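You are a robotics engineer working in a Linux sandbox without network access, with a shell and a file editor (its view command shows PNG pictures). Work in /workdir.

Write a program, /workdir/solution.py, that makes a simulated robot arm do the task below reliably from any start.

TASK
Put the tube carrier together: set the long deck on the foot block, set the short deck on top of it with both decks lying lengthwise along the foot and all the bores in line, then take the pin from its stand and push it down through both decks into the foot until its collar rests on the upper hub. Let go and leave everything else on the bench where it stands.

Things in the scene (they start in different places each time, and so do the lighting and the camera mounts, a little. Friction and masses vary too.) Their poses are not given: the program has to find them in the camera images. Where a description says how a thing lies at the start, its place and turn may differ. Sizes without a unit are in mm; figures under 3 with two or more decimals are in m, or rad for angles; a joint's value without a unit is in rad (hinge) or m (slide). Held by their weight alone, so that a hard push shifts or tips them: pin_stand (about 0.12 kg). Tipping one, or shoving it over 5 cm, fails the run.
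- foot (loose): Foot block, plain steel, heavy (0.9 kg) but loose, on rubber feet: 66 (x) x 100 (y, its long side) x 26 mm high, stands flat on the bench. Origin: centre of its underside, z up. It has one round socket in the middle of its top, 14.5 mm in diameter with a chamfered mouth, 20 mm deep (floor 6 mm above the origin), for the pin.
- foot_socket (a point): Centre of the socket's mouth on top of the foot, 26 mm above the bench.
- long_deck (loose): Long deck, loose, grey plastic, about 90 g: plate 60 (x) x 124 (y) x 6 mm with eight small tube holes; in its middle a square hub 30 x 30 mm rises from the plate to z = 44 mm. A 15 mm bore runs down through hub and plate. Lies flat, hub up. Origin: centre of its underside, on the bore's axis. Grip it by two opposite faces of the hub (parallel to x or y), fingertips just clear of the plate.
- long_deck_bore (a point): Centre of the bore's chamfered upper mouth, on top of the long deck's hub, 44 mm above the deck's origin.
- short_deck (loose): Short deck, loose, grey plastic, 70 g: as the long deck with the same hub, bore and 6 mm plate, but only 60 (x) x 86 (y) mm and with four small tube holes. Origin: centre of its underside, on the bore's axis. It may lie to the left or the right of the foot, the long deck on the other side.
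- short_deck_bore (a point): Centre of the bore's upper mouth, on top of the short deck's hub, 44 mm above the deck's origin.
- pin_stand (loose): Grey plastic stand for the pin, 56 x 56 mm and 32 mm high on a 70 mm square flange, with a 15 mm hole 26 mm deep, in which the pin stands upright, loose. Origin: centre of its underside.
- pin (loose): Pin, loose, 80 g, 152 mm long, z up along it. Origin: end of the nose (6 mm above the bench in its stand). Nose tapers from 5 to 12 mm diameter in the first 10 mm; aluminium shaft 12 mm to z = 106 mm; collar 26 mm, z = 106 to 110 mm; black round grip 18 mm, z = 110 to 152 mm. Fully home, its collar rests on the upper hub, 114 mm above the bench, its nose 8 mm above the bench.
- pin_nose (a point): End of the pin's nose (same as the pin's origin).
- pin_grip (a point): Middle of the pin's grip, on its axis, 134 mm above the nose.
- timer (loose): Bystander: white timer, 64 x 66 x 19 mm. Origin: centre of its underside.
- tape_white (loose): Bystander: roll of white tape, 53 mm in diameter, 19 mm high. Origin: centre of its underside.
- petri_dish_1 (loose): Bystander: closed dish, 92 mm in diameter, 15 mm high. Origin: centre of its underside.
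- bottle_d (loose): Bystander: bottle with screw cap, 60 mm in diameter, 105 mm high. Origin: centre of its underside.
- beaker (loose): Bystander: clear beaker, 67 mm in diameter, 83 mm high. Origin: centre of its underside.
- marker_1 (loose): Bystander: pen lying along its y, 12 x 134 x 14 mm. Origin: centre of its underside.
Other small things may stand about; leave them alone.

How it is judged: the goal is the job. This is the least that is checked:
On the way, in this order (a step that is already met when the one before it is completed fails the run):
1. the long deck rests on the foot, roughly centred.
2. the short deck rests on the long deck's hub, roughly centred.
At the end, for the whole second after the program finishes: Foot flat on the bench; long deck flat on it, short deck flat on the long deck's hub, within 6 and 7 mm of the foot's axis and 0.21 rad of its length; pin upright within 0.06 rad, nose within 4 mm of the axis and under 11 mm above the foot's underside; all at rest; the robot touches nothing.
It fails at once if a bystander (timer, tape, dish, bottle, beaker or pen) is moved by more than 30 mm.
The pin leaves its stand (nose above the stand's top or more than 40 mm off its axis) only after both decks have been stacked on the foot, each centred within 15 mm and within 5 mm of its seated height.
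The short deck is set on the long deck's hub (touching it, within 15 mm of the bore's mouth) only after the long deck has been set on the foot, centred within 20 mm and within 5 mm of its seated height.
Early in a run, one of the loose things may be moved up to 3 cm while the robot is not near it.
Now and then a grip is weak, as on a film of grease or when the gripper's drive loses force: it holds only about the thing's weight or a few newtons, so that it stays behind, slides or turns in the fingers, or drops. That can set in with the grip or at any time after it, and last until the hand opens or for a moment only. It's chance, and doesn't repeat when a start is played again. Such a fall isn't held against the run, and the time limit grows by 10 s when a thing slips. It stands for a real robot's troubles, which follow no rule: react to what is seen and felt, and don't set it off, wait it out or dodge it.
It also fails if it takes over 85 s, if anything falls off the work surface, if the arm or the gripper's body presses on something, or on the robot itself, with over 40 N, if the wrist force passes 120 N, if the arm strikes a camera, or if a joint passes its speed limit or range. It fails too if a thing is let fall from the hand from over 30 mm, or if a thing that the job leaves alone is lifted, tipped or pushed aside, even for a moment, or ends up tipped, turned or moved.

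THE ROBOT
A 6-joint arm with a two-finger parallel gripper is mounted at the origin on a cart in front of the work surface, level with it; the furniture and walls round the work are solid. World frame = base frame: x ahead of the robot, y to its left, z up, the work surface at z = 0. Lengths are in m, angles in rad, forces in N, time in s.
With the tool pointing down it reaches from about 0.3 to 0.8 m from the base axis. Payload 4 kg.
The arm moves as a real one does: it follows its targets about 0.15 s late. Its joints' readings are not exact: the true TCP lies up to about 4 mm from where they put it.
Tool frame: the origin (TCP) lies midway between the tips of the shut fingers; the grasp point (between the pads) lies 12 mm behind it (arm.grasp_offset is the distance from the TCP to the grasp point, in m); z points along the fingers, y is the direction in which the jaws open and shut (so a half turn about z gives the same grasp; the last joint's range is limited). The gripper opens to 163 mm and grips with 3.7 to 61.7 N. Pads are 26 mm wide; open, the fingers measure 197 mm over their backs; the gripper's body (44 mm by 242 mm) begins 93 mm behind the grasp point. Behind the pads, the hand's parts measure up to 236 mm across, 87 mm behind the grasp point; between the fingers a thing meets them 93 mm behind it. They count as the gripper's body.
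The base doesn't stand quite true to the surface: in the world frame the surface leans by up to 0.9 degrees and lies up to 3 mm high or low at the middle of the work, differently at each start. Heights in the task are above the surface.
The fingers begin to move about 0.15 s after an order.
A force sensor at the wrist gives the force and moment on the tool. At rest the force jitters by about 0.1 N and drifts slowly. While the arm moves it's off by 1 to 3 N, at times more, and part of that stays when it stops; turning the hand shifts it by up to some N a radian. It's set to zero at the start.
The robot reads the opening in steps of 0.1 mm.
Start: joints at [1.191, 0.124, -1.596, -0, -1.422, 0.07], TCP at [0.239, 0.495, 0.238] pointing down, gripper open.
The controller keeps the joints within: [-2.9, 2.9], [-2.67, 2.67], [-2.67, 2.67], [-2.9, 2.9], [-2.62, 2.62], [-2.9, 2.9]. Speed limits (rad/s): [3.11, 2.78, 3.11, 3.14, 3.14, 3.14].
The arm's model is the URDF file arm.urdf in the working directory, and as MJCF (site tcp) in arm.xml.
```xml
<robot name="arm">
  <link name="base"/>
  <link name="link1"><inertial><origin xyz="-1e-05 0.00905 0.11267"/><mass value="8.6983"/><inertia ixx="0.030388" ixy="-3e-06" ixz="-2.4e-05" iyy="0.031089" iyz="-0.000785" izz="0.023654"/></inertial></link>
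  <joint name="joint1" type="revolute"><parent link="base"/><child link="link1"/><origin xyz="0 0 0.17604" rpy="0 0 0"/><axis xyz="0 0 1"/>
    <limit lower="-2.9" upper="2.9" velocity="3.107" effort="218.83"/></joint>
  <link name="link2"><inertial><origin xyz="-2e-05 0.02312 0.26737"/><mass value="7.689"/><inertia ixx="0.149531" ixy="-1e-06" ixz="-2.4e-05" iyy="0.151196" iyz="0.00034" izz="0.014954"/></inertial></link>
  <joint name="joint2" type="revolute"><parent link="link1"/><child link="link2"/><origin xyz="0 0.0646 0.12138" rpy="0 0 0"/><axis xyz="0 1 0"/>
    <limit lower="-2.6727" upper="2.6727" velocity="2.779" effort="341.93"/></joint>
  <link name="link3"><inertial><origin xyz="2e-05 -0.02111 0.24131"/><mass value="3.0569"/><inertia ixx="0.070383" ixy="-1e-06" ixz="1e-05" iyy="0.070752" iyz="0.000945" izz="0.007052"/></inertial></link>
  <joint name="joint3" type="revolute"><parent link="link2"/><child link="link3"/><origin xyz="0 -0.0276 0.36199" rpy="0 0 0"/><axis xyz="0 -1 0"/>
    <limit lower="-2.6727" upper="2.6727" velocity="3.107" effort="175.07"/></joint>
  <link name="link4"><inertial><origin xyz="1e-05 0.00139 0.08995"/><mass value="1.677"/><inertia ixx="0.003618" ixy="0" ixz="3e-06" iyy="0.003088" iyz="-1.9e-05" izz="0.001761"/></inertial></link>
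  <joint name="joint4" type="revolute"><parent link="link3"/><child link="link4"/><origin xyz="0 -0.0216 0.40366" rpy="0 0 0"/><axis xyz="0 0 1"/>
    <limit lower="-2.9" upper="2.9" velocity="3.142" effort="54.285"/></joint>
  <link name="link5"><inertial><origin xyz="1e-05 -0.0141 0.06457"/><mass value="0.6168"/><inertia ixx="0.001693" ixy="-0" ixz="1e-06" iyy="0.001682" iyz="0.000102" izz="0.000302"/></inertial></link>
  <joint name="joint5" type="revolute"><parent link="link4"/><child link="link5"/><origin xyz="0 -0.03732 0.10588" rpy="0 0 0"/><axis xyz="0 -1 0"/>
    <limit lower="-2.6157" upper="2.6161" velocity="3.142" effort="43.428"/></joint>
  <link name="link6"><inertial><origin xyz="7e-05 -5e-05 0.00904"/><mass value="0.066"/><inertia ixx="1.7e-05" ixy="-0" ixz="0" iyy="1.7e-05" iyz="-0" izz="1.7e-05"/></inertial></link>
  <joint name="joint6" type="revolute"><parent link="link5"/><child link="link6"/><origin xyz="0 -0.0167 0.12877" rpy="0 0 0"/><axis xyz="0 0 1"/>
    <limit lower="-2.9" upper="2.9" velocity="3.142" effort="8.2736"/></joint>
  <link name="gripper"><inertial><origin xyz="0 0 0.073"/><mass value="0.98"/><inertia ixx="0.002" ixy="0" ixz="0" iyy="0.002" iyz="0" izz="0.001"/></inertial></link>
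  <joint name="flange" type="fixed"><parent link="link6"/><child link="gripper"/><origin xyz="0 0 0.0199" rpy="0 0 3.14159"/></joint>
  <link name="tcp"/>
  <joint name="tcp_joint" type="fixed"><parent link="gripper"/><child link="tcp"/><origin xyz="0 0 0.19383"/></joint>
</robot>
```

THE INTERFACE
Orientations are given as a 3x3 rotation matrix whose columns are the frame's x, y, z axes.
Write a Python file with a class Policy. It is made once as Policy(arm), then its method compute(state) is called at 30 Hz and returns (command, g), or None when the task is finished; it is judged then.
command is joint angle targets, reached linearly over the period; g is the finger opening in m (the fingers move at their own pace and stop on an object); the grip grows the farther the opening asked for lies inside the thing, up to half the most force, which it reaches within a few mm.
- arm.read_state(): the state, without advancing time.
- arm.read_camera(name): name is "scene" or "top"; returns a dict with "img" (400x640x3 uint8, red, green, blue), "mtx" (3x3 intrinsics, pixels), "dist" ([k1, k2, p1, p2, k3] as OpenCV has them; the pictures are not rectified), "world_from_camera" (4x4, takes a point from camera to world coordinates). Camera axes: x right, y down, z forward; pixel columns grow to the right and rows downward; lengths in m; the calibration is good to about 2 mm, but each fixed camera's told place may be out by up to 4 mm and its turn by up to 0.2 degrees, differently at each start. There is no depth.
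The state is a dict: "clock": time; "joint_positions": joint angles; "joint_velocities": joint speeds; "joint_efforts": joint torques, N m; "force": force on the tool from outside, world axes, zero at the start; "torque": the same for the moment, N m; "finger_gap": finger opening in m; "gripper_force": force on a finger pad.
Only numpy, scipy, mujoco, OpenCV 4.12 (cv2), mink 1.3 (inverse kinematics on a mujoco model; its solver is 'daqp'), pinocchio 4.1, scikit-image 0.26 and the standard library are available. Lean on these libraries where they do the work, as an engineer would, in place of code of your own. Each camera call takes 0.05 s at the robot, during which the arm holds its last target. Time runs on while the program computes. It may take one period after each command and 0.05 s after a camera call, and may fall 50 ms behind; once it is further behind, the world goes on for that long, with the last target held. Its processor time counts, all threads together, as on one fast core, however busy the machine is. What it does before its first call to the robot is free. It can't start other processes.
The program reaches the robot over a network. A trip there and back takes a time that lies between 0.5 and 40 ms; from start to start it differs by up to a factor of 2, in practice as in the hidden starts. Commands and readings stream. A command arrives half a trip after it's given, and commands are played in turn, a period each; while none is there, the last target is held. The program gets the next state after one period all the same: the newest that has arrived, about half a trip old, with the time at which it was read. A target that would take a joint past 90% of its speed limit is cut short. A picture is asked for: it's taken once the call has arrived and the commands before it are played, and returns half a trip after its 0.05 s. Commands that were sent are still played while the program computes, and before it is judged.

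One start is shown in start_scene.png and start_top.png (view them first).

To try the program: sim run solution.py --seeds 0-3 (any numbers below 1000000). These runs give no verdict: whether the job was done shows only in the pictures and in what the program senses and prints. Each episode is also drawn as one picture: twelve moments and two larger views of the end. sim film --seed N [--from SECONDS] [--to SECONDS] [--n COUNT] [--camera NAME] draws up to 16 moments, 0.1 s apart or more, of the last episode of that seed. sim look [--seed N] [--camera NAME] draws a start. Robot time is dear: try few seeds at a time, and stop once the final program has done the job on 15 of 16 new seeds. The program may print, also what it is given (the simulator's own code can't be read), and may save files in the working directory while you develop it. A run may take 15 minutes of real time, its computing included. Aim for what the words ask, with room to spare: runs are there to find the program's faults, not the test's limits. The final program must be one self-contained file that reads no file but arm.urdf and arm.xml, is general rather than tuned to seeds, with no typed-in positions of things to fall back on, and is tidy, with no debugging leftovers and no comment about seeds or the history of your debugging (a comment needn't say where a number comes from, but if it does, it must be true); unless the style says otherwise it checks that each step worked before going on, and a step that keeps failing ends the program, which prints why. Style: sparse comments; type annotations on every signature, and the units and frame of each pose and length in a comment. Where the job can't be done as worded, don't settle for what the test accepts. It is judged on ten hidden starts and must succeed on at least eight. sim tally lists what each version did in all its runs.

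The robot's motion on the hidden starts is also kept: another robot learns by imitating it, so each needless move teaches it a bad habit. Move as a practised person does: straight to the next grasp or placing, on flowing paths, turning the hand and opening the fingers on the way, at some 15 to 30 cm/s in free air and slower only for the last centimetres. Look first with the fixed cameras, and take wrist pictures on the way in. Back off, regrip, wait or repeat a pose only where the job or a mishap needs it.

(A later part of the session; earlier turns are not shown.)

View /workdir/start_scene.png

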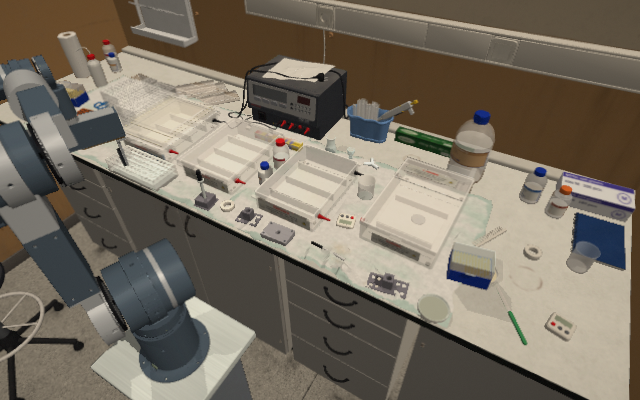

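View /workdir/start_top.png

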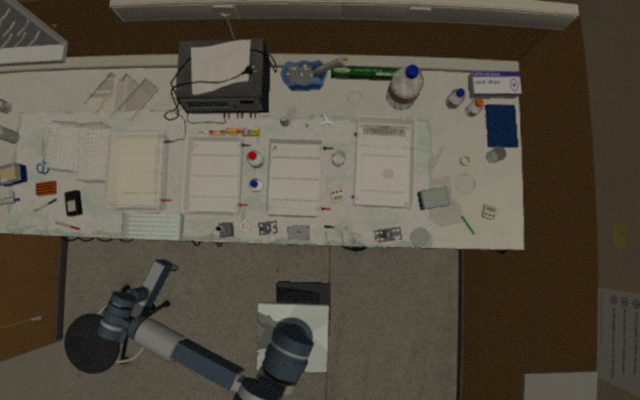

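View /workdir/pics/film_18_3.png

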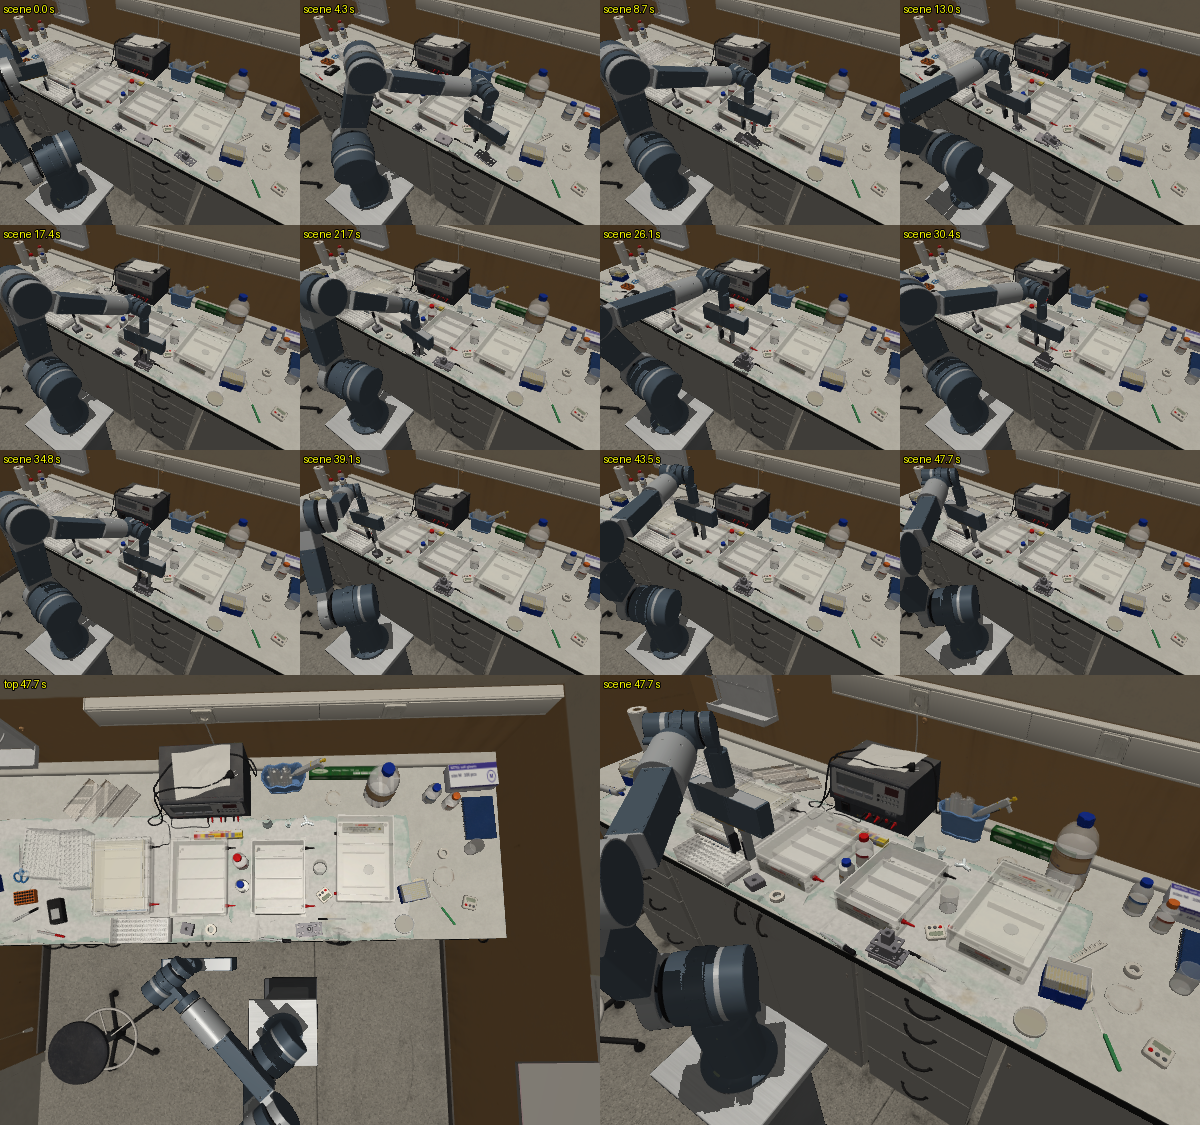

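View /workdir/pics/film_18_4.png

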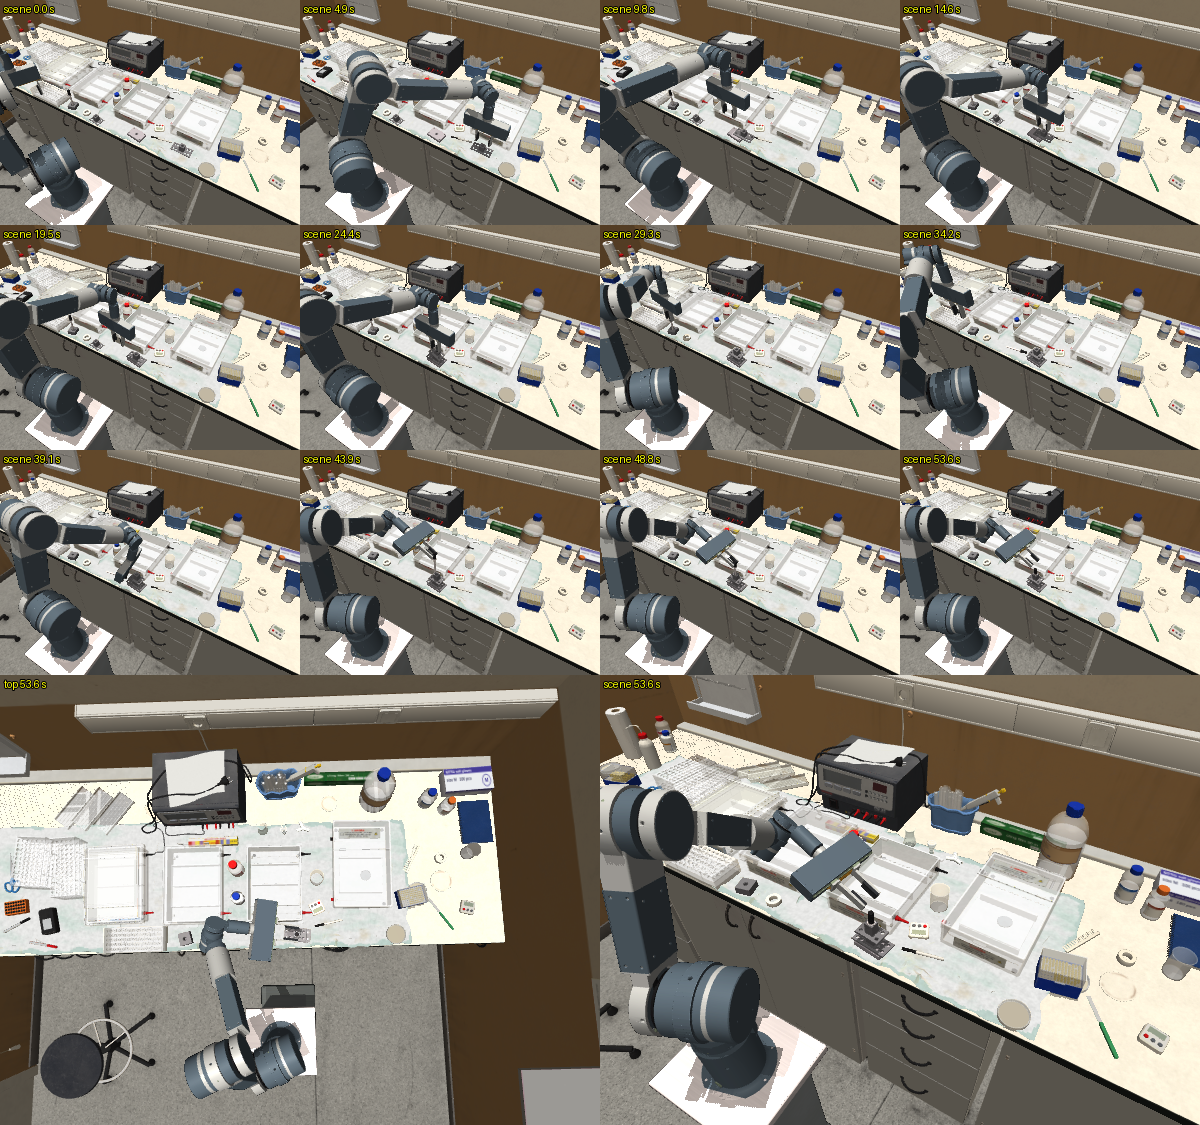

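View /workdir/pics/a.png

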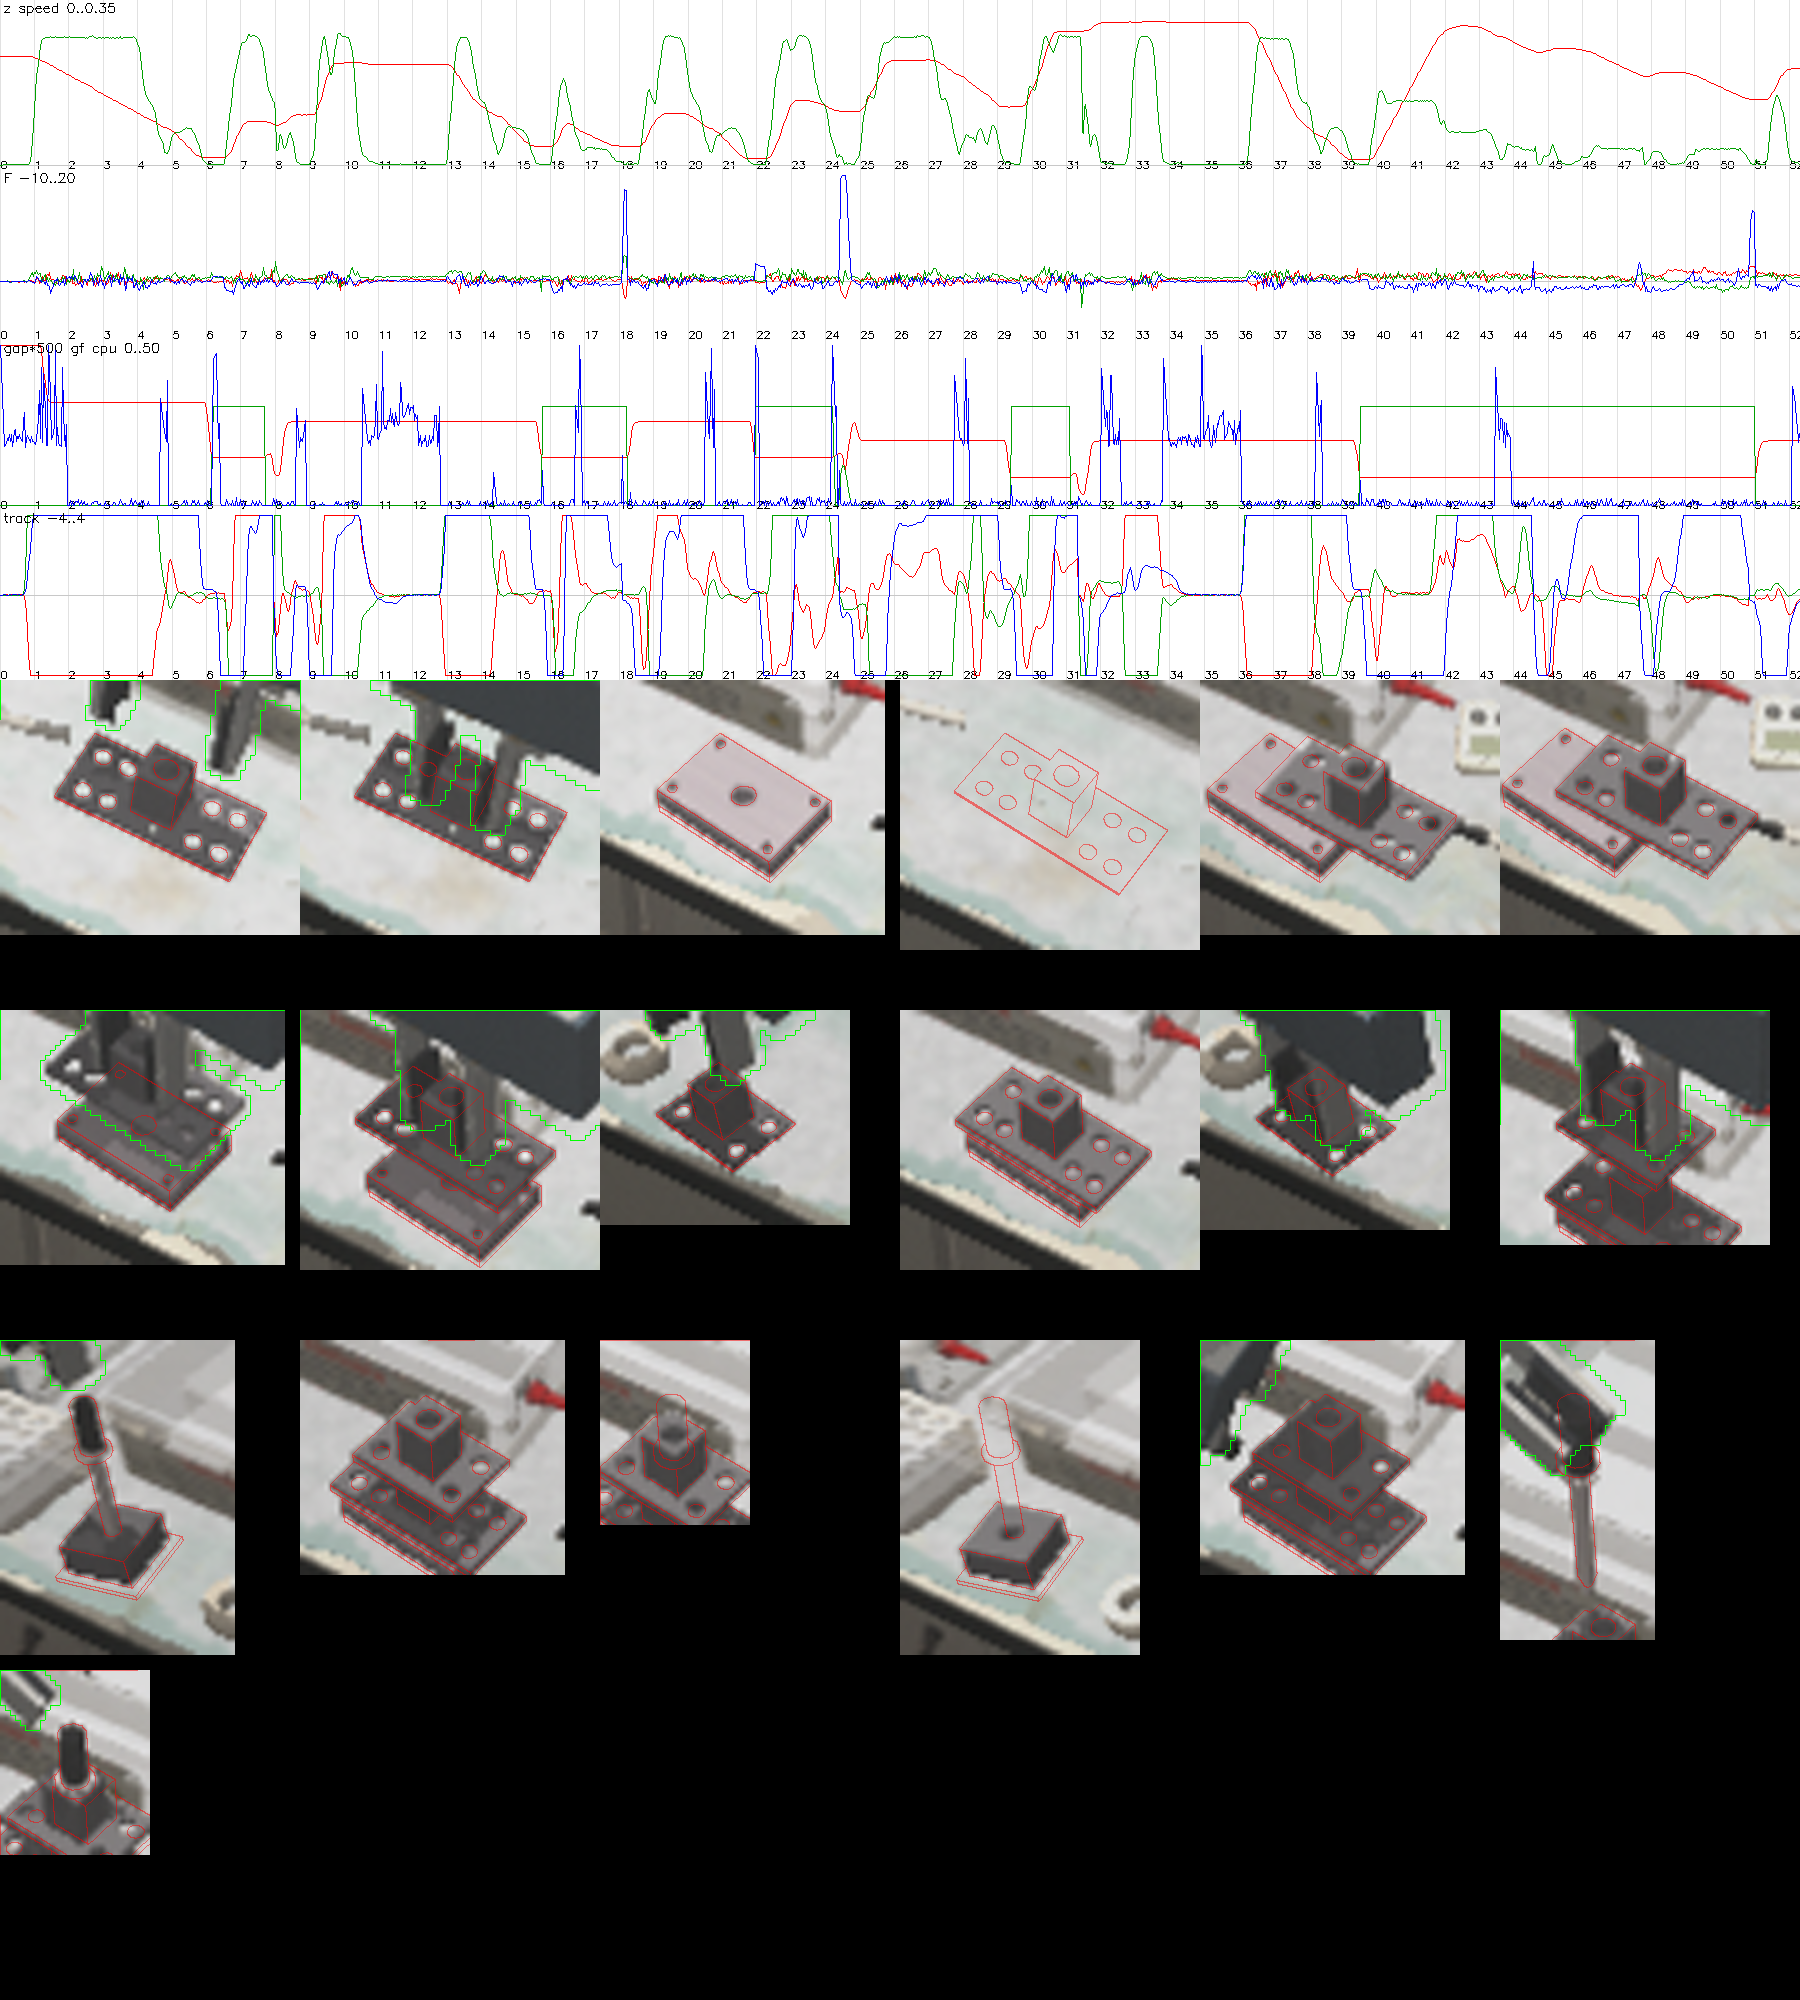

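```bash
cd /workdir; cat > t9.py <<'E'
import pickle,cv2,numpy as np
o=[]
for f in ('-0.2516_-0.6077','-0.2197_-0.5889'):
    L=pickle.load(open(f'data/r_{f}.pkl','rb'));k=[i for i,v in enumerate(L['v']) if v[1]=='top'][-1]
    a,b=L['v'][k-1][2].astype('f'),L['v'][0][2].astype('f');g=np.median(a/(b+1))
    r=np.clip(200*(a+8)/(b*g+8),0,255)
    o.append(np.hstack([cv2.resize(x,None,fx=6,fy=6,interpolation=0) for x in (a[190:270,200:310],r[190:270,200:310],L['v'][k][2][190:270,220:330].astype('f'))]))
cv2.imwrite('pics/b.png',np.vstack(o)[...,::-1].astype('u1'))
E
python t9.py
```

View /workdir/pics/b.png

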